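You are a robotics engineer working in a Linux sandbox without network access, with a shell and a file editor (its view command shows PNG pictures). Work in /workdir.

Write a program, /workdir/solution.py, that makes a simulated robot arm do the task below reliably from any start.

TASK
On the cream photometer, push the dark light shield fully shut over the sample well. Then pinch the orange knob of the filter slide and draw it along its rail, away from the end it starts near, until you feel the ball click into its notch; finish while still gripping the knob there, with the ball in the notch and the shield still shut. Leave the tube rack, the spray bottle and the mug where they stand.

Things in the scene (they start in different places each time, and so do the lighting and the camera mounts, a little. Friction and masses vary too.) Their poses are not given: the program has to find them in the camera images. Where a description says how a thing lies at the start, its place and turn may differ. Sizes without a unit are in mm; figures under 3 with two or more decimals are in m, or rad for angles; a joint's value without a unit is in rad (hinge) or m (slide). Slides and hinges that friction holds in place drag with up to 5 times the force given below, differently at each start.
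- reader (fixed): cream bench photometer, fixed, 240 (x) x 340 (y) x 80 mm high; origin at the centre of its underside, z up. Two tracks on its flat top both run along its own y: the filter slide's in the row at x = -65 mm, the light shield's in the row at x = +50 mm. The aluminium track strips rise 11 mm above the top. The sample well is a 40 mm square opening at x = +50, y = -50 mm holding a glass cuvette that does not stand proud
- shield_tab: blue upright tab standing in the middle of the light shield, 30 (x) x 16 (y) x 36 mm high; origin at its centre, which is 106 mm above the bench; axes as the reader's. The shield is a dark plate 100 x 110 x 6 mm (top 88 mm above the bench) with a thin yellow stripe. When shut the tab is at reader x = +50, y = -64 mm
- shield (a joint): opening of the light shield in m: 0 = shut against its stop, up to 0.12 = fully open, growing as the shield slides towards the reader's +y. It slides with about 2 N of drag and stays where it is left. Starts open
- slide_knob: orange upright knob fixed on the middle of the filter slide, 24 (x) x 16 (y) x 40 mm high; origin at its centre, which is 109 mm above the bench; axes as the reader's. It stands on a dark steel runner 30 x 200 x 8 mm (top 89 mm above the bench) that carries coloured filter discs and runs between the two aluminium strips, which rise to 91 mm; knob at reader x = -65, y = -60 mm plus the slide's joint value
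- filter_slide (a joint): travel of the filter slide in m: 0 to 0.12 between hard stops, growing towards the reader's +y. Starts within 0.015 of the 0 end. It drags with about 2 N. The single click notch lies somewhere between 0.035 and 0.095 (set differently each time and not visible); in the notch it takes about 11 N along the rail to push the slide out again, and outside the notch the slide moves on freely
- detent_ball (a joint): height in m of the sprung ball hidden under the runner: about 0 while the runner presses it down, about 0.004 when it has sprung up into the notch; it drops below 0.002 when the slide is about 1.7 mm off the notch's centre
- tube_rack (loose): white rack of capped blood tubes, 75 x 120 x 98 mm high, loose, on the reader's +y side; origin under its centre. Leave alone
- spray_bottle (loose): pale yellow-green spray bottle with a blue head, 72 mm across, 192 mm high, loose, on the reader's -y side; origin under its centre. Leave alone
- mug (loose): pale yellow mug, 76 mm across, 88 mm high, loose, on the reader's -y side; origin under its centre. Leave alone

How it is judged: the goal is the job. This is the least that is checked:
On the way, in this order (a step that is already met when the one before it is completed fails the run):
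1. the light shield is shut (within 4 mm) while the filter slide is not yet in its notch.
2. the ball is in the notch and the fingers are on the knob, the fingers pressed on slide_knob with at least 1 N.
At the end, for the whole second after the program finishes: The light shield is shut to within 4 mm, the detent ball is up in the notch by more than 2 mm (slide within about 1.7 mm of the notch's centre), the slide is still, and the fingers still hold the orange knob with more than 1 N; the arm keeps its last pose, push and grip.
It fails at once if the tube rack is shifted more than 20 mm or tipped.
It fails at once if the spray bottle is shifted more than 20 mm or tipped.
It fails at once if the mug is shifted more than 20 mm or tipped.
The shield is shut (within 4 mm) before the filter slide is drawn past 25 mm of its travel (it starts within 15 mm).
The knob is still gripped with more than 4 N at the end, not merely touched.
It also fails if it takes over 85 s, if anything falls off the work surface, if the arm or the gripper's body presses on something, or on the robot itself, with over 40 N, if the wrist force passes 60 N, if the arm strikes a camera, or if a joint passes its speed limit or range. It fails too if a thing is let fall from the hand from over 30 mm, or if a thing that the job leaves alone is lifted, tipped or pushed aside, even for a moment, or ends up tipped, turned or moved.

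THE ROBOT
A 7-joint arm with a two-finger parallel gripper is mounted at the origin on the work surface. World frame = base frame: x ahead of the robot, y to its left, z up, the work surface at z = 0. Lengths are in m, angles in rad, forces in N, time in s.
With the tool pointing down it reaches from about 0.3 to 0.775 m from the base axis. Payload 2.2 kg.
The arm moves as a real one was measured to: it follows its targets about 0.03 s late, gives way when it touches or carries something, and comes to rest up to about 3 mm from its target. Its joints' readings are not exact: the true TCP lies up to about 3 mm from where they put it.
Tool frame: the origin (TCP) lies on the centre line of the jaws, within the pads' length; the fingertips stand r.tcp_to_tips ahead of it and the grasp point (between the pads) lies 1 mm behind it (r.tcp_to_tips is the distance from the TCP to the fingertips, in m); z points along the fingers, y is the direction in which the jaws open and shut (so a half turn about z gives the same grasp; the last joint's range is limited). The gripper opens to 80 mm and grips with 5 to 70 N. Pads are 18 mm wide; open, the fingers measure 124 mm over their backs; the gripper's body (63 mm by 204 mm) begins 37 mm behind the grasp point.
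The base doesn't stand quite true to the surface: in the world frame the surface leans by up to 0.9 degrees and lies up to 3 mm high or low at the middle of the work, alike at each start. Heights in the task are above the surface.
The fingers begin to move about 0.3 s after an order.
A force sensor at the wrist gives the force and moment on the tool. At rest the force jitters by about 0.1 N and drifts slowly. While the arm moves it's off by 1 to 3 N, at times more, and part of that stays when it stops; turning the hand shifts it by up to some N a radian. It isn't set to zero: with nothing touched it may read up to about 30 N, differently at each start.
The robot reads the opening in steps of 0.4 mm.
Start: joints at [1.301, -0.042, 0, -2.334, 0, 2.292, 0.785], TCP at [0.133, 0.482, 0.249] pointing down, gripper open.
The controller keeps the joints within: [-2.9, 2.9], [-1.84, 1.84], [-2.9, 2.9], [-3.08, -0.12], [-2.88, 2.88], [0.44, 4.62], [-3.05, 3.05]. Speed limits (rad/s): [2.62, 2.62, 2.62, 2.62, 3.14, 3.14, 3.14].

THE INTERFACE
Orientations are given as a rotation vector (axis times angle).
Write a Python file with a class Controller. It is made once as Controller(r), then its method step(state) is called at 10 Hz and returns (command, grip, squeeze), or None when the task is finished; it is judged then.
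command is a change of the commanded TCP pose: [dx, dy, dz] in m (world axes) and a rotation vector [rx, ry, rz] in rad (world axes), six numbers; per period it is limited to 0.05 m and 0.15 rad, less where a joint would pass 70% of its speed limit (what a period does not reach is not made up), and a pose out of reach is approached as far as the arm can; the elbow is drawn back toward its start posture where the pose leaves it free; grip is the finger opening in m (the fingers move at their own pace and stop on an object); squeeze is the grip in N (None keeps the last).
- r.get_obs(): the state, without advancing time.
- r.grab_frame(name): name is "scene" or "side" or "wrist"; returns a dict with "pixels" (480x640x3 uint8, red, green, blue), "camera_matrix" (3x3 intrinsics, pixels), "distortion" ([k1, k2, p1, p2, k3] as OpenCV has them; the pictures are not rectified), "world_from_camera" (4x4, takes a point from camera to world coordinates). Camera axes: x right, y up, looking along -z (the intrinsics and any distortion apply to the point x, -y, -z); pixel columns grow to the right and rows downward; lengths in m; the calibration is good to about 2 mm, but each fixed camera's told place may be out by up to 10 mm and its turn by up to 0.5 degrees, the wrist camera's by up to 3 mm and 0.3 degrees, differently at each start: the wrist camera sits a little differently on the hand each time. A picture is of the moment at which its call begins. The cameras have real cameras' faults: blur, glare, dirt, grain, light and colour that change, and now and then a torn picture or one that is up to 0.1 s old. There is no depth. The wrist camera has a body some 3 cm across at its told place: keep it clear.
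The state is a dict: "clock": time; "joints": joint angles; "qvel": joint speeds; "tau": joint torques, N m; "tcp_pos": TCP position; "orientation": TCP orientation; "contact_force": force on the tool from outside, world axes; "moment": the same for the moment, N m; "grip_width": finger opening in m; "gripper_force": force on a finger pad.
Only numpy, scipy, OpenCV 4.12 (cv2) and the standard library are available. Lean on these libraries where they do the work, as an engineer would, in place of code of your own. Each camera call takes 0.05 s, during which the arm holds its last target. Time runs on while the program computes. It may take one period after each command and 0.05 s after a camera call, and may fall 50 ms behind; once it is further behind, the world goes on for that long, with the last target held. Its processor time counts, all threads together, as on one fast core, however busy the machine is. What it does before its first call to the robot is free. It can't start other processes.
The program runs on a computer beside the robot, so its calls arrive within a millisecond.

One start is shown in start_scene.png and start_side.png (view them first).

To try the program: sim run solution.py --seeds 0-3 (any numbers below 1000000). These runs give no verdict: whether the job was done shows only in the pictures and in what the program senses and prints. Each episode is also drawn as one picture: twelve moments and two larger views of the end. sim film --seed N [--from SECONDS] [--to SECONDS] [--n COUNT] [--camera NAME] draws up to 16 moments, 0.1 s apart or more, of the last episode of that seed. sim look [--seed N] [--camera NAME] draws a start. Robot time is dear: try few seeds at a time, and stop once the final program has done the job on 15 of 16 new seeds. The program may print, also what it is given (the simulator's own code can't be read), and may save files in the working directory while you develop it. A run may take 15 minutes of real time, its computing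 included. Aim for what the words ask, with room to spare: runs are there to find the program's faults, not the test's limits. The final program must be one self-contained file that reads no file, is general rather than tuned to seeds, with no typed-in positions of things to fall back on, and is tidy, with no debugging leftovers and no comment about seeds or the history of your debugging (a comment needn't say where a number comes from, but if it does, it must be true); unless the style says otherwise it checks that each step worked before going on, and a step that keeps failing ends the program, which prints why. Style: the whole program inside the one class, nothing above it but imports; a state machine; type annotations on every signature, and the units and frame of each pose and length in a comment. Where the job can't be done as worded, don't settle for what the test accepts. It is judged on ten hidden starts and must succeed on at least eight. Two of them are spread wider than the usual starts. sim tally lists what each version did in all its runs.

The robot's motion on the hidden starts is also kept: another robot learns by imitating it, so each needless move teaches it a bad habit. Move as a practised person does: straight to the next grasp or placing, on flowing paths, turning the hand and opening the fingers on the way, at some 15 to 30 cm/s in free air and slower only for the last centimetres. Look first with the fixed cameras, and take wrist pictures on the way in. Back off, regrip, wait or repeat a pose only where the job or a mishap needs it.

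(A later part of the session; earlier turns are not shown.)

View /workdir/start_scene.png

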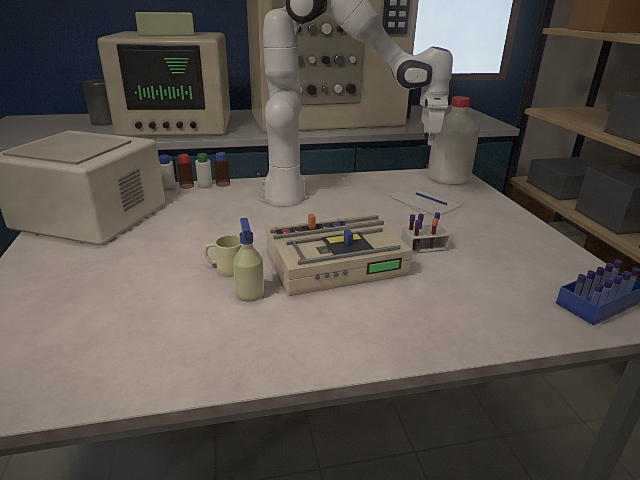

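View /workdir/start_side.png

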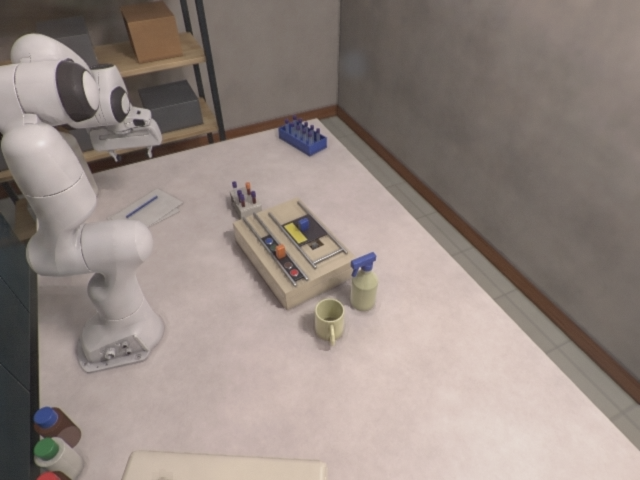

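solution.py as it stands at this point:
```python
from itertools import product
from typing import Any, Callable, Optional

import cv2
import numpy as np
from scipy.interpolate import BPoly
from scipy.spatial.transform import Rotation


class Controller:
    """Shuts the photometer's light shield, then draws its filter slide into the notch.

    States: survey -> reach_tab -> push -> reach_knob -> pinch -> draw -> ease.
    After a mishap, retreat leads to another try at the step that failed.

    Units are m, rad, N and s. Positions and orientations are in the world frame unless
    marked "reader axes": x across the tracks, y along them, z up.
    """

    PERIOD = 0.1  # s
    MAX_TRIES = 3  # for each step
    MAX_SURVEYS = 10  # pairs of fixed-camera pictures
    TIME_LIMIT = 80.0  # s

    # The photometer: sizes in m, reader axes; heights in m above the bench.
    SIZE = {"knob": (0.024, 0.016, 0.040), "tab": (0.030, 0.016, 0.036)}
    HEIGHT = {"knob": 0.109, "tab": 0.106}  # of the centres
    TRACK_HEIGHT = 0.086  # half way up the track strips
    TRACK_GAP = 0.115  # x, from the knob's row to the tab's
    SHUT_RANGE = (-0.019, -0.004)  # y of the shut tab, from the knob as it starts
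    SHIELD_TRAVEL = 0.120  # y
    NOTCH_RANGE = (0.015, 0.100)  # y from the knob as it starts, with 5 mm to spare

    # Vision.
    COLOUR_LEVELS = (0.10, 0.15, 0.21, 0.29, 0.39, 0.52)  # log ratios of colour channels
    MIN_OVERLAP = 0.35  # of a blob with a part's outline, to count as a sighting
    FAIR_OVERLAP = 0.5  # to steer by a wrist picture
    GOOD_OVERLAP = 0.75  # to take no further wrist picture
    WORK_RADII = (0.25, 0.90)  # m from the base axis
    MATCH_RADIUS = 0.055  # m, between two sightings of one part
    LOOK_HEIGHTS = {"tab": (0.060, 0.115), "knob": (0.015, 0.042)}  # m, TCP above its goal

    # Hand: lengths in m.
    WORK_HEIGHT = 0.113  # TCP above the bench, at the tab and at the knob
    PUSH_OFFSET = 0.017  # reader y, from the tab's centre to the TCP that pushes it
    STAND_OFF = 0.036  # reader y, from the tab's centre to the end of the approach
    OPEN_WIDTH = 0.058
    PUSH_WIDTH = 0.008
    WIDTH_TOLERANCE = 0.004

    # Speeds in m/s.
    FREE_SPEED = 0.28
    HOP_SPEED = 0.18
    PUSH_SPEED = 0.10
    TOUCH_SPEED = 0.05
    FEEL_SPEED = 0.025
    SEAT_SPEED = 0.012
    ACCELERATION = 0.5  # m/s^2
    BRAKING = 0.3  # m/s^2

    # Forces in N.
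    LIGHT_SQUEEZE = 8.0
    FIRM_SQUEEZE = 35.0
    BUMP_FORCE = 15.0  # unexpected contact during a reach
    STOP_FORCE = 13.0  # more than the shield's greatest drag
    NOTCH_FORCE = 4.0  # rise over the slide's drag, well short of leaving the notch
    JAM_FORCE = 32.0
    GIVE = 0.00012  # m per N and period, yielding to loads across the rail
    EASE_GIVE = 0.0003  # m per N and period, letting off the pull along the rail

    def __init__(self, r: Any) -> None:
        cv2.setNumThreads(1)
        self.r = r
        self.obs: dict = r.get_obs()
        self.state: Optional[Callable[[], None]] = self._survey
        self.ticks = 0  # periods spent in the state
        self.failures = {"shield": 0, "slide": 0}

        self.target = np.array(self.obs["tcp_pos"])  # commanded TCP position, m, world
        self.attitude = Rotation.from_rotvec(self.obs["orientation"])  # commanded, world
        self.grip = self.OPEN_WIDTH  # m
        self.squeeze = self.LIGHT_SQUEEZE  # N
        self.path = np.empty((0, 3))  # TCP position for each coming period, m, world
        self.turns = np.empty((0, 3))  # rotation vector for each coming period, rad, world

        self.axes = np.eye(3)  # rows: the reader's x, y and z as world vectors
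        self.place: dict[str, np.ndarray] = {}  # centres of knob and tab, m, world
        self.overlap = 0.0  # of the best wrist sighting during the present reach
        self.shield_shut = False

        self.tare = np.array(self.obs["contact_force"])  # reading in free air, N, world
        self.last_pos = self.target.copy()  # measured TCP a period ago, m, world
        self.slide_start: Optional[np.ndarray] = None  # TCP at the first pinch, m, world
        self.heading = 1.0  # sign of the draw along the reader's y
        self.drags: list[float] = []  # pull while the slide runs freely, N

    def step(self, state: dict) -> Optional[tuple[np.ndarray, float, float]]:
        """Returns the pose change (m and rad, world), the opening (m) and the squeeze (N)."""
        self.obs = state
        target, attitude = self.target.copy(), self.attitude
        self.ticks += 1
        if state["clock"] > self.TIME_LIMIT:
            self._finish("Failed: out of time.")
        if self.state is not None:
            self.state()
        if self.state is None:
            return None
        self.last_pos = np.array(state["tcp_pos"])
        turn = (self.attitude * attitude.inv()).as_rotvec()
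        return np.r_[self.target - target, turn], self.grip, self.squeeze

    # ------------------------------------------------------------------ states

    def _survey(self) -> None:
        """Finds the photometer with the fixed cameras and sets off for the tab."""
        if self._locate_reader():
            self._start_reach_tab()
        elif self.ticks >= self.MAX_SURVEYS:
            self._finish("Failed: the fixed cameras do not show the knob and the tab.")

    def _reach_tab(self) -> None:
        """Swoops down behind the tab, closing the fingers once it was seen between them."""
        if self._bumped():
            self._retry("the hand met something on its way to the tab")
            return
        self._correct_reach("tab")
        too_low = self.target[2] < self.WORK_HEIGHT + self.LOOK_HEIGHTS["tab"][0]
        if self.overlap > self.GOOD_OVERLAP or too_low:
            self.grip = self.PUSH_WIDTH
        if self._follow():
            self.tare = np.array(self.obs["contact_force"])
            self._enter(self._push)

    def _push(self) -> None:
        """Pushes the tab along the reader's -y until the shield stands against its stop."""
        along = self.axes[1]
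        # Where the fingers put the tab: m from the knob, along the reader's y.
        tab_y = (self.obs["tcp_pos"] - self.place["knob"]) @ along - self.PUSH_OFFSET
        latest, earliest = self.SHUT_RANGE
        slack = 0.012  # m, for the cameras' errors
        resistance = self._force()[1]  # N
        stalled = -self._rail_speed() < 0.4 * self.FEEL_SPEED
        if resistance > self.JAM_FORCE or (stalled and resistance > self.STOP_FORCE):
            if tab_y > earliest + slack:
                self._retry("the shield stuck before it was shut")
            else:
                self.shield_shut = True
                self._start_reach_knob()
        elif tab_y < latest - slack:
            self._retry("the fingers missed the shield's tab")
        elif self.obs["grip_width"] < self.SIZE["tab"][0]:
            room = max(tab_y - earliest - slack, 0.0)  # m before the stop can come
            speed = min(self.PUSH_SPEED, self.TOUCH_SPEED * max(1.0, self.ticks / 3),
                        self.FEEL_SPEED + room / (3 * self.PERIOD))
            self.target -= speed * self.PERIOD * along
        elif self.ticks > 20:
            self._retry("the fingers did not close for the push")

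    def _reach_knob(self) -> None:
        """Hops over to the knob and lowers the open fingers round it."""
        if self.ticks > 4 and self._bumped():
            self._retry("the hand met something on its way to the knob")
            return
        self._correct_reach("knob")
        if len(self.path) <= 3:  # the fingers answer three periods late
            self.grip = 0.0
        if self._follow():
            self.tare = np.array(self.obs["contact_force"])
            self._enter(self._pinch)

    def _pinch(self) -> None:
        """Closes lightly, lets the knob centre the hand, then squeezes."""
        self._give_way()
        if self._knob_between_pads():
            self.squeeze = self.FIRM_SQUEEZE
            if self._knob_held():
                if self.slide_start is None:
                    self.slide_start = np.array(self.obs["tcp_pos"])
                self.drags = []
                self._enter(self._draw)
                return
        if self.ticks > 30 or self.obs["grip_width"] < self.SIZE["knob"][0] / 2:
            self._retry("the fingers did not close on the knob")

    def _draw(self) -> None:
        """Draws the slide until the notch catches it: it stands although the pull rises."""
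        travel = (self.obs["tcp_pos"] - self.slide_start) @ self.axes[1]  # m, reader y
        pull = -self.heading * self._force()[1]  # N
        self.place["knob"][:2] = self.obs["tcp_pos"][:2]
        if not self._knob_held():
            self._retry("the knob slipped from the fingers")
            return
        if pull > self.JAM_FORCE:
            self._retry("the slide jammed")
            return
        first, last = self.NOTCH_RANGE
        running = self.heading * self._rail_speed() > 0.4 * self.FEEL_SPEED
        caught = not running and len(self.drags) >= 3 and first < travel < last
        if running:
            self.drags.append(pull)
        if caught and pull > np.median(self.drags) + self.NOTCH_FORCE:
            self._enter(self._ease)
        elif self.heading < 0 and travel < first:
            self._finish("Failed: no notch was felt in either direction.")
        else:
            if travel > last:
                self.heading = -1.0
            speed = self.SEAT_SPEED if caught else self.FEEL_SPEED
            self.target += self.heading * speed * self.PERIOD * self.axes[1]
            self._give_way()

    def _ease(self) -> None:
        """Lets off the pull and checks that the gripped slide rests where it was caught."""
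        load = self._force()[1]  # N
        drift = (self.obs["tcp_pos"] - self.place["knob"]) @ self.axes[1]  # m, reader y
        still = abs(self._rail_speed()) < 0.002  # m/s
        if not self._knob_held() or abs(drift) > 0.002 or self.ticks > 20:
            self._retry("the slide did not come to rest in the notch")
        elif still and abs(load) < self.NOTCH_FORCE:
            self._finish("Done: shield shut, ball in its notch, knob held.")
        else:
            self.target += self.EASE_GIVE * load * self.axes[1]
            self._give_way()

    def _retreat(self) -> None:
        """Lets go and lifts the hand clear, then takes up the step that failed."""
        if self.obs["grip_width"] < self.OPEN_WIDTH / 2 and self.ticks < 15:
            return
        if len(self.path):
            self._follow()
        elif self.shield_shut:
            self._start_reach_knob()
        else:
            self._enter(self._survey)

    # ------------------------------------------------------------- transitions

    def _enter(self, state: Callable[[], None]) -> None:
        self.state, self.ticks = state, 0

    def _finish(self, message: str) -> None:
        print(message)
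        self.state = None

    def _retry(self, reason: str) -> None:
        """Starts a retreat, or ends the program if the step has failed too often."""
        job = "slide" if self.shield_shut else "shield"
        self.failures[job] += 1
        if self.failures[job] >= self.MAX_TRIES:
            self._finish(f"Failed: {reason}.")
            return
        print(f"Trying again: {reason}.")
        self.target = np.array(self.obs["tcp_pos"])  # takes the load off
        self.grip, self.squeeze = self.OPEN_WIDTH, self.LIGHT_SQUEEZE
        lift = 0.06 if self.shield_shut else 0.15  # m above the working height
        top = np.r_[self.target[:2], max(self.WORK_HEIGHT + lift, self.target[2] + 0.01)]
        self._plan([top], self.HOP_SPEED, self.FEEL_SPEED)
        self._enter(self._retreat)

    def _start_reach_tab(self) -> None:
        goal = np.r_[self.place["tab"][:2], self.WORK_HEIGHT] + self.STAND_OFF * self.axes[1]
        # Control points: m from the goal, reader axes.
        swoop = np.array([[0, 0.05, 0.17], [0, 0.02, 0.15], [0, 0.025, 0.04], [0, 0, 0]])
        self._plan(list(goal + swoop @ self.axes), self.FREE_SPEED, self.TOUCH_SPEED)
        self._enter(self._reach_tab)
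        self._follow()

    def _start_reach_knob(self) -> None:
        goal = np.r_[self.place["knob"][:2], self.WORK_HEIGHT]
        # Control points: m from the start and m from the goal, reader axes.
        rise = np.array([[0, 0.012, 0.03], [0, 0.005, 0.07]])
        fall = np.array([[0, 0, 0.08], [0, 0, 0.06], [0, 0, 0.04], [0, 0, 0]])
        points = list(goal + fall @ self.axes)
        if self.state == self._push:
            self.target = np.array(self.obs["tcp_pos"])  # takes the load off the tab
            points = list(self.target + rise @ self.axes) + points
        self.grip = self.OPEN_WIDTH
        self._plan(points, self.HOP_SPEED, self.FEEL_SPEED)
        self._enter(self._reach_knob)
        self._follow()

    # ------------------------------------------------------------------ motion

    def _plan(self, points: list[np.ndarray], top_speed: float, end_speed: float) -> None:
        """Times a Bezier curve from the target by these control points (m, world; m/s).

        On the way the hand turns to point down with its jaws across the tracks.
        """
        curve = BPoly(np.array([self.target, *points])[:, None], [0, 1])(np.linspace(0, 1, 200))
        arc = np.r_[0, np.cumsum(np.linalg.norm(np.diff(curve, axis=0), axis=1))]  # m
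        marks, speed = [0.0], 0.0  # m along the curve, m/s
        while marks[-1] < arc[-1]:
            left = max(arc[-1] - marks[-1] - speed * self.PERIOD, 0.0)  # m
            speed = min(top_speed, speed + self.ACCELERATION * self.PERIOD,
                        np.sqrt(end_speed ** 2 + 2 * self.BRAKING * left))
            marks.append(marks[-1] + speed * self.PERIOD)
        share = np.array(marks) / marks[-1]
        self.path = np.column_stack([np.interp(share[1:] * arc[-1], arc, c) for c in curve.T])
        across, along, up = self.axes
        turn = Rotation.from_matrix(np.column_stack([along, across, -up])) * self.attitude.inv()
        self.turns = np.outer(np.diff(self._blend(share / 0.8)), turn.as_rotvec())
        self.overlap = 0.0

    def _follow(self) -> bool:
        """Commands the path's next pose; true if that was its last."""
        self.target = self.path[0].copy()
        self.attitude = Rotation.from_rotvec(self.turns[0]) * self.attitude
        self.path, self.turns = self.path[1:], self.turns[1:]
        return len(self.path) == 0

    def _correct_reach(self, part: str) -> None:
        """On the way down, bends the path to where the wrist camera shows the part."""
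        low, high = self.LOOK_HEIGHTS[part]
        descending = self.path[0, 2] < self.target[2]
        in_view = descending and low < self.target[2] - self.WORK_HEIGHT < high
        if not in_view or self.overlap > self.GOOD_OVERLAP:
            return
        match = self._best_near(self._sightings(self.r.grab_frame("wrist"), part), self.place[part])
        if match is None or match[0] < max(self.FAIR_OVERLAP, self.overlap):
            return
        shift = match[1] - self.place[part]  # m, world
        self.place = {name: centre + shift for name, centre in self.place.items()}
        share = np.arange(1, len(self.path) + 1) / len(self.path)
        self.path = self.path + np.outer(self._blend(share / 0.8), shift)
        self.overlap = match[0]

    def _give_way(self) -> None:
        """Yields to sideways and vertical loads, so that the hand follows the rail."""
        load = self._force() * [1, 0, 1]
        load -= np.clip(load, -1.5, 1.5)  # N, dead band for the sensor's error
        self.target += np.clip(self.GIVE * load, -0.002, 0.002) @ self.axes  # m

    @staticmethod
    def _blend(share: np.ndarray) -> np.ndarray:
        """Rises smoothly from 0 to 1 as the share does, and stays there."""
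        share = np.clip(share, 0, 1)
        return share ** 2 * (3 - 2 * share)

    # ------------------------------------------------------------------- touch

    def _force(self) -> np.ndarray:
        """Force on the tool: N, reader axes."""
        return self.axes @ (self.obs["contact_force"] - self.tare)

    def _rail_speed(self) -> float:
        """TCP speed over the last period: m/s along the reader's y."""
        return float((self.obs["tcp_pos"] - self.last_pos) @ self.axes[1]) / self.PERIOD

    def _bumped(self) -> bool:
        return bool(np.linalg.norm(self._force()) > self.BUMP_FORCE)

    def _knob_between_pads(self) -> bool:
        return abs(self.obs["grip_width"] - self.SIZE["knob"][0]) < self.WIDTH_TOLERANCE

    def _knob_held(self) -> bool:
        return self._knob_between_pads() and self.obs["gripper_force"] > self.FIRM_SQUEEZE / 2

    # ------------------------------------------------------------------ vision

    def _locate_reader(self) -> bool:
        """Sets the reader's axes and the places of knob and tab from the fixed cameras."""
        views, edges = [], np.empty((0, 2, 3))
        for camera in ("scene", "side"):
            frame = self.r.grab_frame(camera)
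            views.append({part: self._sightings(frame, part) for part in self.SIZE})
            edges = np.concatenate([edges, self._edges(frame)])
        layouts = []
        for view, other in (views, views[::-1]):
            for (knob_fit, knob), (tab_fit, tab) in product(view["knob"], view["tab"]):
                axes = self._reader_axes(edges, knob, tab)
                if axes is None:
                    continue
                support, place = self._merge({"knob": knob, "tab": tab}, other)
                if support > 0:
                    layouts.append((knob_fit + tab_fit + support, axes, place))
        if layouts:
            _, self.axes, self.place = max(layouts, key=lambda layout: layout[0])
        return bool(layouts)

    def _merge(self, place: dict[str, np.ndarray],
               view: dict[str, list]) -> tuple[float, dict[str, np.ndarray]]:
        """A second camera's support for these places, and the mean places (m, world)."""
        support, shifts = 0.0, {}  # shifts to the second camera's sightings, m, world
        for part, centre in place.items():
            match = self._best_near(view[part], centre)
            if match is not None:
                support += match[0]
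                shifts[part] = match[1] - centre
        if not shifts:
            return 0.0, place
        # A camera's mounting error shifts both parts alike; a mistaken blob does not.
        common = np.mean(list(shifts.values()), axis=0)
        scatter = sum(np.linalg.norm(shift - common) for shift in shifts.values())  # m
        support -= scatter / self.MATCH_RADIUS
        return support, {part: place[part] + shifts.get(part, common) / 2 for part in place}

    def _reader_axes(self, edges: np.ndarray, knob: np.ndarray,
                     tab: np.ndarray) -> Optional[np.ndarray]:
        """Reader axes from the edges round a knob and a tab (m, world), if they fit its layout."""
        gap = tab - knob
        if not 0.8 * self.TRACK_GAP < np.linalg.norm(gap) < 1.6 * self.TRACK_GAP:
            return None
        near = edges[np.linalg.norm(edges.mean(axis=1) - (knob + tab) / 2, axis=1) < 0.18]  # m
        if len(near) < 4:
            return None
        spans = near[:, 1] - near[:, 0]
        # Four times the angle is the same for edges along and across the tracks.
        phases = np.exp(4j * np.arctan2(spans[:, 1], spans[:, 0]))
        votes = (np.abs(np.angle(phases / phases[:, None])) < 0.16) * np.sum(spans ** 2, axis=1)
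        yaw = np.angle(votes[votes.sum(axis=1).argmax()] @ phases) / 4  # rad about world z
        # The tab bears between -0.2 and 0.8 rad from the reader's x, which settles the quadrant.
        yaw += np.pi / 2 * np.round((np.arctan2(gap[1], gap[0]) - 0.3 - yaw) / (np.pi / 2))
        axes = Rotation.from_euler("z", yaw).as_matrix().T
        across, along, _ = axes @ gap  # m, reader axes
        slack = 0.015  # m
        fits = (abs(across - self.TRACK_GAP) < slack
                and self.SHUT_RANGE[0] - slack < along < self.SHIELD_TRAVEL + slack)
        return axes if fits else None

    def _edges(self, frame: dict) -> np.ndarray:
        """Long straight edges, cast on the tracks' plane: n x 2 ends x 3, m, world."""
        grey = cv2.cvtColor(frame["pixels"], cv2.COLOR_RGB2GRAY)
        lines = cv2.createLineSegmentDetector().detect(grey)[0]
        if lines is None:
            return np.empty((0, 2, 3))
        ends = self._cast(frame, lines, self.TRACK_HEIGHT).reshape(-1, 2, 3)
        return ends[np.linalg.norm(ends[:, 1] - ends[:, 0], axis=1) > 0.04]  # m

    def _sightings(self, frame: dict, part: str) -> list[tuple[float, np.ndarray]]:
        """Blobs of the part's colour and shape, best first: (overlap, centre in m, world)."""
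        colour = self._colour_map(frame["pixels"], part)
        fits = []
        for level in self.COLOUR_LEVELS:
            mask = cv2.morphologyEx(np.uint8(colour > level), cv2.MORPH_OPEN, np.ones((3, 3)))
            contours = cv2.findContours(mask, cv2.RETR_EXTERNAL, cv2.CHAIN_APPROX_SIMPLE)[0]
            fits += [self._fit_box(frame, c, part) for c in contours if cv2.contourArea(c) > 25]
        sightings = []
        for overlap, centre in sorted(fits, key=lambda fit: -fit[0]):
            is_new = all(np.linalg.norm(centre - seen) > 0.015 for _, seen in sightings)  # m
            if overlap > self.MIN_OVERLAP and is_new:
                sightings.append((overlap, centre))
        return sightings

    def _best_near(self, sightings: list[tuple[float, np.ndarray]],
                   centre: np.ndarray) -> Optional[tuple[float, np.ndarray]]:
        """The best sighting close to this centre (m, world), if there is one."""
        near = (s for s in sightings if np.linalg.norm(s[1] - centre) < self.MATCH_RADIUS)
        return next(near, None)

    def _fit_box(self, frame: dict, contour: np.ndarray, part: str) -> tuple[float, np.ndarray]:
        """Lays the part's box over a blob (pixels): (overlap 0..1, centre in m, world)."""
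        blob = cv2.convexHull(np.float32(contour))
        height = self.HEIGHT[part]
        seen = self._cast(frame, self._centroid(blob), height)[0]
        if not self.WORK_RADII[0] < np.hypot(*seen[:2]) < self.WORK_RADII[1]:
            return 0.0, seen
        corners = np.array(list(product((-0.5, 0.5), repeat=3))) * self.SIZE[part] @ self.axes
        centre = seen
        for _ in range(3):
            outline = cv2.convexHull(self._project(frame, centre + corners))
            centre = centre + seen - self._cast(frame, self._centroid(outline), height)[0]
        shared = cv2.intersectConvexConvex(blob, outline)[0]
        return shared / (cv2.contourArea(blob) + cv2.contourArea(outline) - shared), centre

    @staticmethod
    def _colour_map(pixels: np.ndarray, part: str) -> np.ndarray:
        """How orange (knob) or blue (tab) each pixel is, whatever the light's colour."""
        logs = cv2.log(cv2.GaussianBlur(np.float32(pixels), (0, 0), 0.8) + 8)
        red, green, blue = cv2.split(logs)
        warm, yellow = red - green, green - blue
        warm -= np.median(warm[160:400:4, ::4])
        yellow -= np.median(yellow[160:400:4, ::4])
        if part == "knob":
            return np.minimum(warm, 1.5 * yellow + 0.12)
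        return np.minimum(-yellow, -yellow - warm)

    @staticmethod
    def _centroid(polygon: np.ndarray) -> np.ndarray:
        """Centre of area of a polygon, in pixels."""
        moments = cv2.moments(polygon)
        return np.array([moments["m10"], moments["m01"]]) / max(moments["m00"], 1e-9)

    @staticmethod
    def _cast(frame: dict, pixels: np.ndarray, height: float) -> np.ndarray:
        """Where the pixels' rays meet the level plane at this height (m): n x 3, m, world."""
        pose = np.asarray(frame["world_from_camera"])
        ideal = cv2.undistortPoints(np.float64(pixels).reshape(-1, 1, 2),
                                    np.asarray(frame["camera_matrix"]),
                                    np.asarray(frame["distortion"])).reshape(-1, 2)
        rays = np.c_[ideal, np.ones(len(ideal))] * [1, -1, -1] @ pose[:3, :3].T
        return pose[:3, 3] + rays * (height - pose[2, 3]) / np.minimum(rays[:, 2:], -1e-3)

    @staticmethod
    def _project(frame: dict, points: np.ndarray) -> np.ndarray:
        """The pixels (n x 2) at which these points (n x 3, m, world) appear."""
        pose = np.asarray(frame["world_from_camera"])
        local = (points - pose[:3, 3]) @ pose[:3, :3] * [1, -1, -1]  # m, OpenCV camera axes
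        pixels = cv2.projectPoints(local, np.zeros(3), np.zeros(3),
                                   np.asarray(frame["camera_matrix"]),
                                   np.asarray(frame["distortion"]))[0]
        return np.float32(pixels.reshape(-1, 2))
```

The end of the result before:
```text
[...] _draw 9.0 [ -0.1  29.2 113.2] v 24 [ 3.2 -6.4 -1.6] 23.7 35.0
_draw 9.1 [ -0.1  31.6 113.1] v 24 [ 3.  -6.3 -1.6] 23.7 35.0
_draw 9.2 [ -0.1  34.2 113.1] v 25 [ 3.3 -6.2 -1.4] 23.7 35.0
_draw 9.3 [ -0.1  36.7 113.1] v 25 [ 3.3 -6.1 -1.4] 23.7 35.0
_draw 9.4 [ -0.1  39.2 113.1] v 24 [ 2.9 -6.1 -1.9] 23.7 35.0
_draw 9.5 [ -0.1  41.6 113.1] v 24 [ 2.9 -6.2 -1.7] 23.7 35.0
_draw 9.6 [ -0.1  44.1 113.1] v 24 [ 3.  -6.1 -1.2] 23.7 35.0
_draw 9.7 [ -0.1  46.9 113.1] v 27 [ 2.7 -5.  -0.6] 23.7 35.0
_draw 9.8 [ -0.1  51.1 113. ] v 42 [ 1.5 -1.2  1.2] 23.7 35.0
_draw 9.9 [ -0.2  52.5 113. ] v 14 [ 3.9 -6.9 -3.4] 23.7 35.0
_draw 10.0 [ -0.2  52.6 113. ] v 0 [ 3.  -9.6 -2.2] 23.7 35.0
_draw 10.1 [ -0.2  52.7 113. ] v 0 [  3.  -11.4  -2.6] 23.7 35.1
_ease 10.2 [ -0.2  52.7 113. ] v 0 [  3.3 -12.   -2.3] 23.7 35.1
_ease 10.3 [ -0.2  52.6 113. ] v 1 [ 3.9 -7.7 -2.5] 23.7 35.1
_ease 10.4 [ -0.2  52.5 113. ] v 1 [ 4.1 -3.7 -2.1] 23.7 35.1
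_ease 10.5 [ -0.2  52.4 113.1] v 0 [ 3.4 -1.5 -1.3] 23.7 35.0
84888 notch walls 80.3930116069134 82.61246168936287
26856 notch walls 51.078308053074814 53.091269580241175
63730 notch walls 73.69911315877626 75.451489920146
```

```bash
cd /workdir; python3 - <<'E'
s=open('solution.py').read()
def rep(a,b):
    global s
    assert s.count(a)==1,a
    s=s.replace(a,b)
rep("from typing","from operator import itemgetter\nfrom typing")
rep("key=lambda layout: layout[0]","key=itemgetter(0)")
rep("key=lambda fit: -fit[0]","key=itemgetter(0), reverse=True")
rep('''"knob": (0.015, 0.042)}  # m, TCP above its goal
''','''"knob": (0.010, 0.042)}  # m, TCP above its goal
    SURPRISE = {"tab": 0.020, "knob": 0.006}  # m, a correction worth a second picture
''')
rep("        self.overlap = 0.0  # of the best wrist sighting during the present reach\n","        self.overlap = 0.0  # of the wrist sighting that steers the present reach\n        self.sighted = False  # that sighting is trusted\n")
rep("if self.overlap > self.GOOD_OVERLAP or too_low","if self.sighted or too_low")
rep("        self.overlap = 0.0\n","        self.overlap, self.sighted = 0.0, False\n")
rep("if not in_view or self.overlap > self.GOOD_OVERLAP:","if self.sighted or not in_view:")
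rep("max(self.FAIR_OVERLAP, self.overlap)","max(self.FAIR_OVERLAP, 0.9 * self.overlap)")
rep("        self.overlap = match[0]\n","        self.overlap = match[0]\n        self.sighted = match[0] > self.GOOD_OVERLAP and np.linalg.norm(shift) < self.SURPRISE[part]\n")
rep("        self.slide_start:","        self.stalls = 0  # periods in a row for which the push has made no way\n        self.slide_start:")
rep('''        slack = 0.012  # m, for the cameras' errors
        resistance = self._force()[1]  # N
        stalled = -self._rail_speed() < 0.4 * self.FEEL_SPEED
        if resistance > self.JAM_FORCE or (stalled and resistance > self.STOP_FORCE):''','''        slack = 0.014  # m, for the cameras' errors
        resistance = self._force()[1]  # N
        self.stalls = self.stalls + 1 if -self._rail_speed() < 0.3 * self.FEEL_SPEED else 0
        if resistance > self.JAM_FORCE or (self.stalls >= 2 and resistance > self.STOP_FORCE):''')
rep("tab_y < latest - slack","tab_y < latest - 2 * slack")
rep("max(tab_y - earliest - slack, 0.0)","max(tab_y - earliest - slack / 2, 0.0)")
rep("room / (3 * self.PERIOD)","room / (4 * self.PERIOD)")
rep('''        caught = not running and len(self.drags) >= 3 and first < travel < last
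        if running:
            self.drags.append(pull)
        if caught and pull > np.median(self.drags) + self.NOTCH_FORCE:''','''        if running:
            self.drags.append(pull)
        feeling = len(self.drags) >= 3 and first < travel < last
        rise = pull - np.median(self.drags) if feeling else 0.0  # N over the free drag
        caught = feeling and not running
        if caught and rise > self.NOTCH_FORCE:''')
rep("self.SEAT_SPEED if caught else","self.SEAT_SPEED if caught or rise < -self.CLICK_FORCE else")
rep("    NOTCH_FORCE =","    CLICK_FORCE = 2.5  # dip under the slide's drag as the ball springs into the notch\n    NOTCH_FORCE =")
rep("    BRAKING = 0.3  # m/s^2\n","    BRAKING = 0.3  # m/s^2\n    TURN_RATE = 0.6  # rad/s, averaged over a path\n")
rep('''        across, along, up = self.axes
        turn = Rotation.from_matrix(np.column_stack([along, across, -up])) * self.attitude.inv()
''','')
rep('''        marks, speed = [0.0]''','''        across, along, up = self.axes
        turn = Rotation.from_matrix(np.column_stack([along, across, -up])) * self.attitude.inv()
        top_speed = min(top_speed, arc[-1] * self.TURN_RATE / max(turn.magnitude(), 1e-6))
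        marks, speed = [0.0]''')
rep('''            self._follow()
        elif self.shield_shut:''','''            self._follow()
            return
        self.tare = np.array(self.obs["contact_force"])
        if self.shield_shut:''')
open('solution.py','w').write(s)
E
cat solution.py wrap.py > dev.py
cat dev.py - > fault.py <<'E'
B2=Controller
class Controller(B2):
    # first try at each step is blinded and misplaced
    def _correct_reach(s,p):
        if s.failures['shield' if p=='tab' else 'slide']>0: super()._correct_reach(p)
    def _start_reach_tab(s):
        if s.failures['shield']==0: s.place['tab']=s.place['tab']+.05*s.axes[0]
        super()._start_reach_tab()
    def _start_reach_knob(s):
        if s.failures['slide']==0: s.place['knob']=s.place['knob']+.028*s.axes[1]
        super()._start_reach_knob()
E
sim run fault.py --seeds 5-5;  sim run dev.py --seeds 7-8
```

```text
seed 5: ran (24.0 s)
  peaks (forces smoothed over 0.04 s; joint_speed as a share of its limit): {'wrist_N': 17.92, 'joint_speed': 0.48}
  printed:
    0.00 _reach_tab [-491.8  264.9  139.6] F [0. 0. 0.] yaw -13 tab [742.9 182.5 106. ]
    3.50 _push [169.9 151.9   9.3] F [0. 0. 0.] 
    Trying again: the fingers missed the shield's tab.
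    7.40 _retreat [170.5 -31.9   3.6] F [0.3 0.  0.6] 
    9.40 _survey [171.1 -31.2 152.2] F [0. 0. 0.] 
    9.50 _reach_tab [170.7 -31.  153.6] F [-0.1 -0.5  0.5] yaw -13 tab [694.3 193.5 106. ]
       look tab 0.88 [-3.9 10.5  0. ]
    11.45 _push [118.7 151.7   9.4] F [0. 0. 0.] 
    13.95 _reach_knob [121.9 -20.3   4.5] F [ 8.3 16.8 -2. ] 
    15.55 _pinch [-0.8  0.4  7.4] F [0. 0. 0.] 
    Trying again: the fingers did not close on the knob.
    16.25 _retreat [-0.3  0.4  4.1] F [-0.2 -0.2  0.2] 
    17.85 _reach_knob [ 0.1  0.8 62.8] F [0. 0. 0.] 
       look knob 0.94 [  4.7 -30.   -0. ]
       look knob 0.94 [0. 0. 0.]
       look knob 0.94 [0. 0. 0.]
    18.90 _pinch [ 0.5 -1.3  7.6] F [0. 0. 0.] 
    19.50 _draw [-0.2  0.3  4. ] F [-1.1  0.4  1.1] 
    22.30 _ease [0.  0.  3.4] F [-2.9 -9.4  0.9] 
    Done: shield shut, ball in its notch, knob held.
    66068 end F [-2.4 -2.4  0.9] grip 35.0 travel [-1.2 57.6 -0.7]
seed 5 drawn, picture: /workdir/pics/film_20_5.png
1 run
seed 7: ran (13.3 s)
  peaks (forces smoothed over 0.04 s; joint_speed as a share of its limit): {'wrist_N': 15.11, 'joint_speed': 0.23}
  printed:
    0.00 _reach_tab [-551.3  135.6  139.6] F [0. 0. 0.] yaw -39 tab [616.1  15.5 106. ]
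       look tab 0.93 [ 4.4 -1.9  0. ]
    3.55 _push [116.6 112.5   9. ] F [0. 0. 0.] 
    5.65 _reach_knob [118.    8.2   5. ] F [ 4.3 15.3 -1.1] 
       look knob 0.96 [2.7 5.8 0. ]
       look knob 0.96 [0. 0. 0.]
       look knob 0.89 [ 0.2 -1.7  0. ]
    7.40 _pinch [-0.7 -0.2  7. ] F [0. 0. 0.] 
    8.00 _draw [ 0.7 -0.   4.4] F [ 3.4 -1.5 -0.6] 
    11.60 _ease [0.  0.  3.6] F [ -0.4 -10.4  -0.2] 
    Done: shield shut, ball in its notch, knob held.
    13454 end F [-0.3 -1.9 -1.2] grip 34.9 travel [-1.1 75.6 -0.9]
seed 8: ran (12.05 s)
  peaks (forces smoothed over 0.04 s; joint_speed as a share of its limit): {'wrist_N': 16.54, 'joint_speed': 0.3}
  printed:
    0.00 _reach_tab [-273.3  486.1  139.6] F [0. 0. 0.] yaw 11 tab [590.4 149.8 106. ]
       look tab 0.9 [-14.3  20.    0. ]
       look tab 0.9 [-0.  -0.2  0. ]
    3.10 _push [115.2 116.    9.4] F [0. 0. 0.] 
    5.20 _reach_knob [117.3  10.1   4.6] F [ 1.6 18.   2. ] 
       look knob 0.93 [ 0.4 -2.3 -0. ]
    6.85 _pinch [-0.2  0.3  7.7] F [0. 0. 0.] 
    7.45 _draw [0.8 0.4 4.2] F [ 2.6  0.  -0.7] 
    10.35 _ease [0.  0.  3.7] F [  0.8 -12.1  -0.6] 
    Done: shield shut, ball in its notch, knob held.
    37692 end F [ 0.2 -2.5 -1. ] grip 35.0 travel [-0.6 57.4 -0.5]
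seed 7 drawn, picture: /workdir/pics/film_22_7.png
seed 8 drawn, picture: /workdir/pics/film_22_8.png
2 run
```

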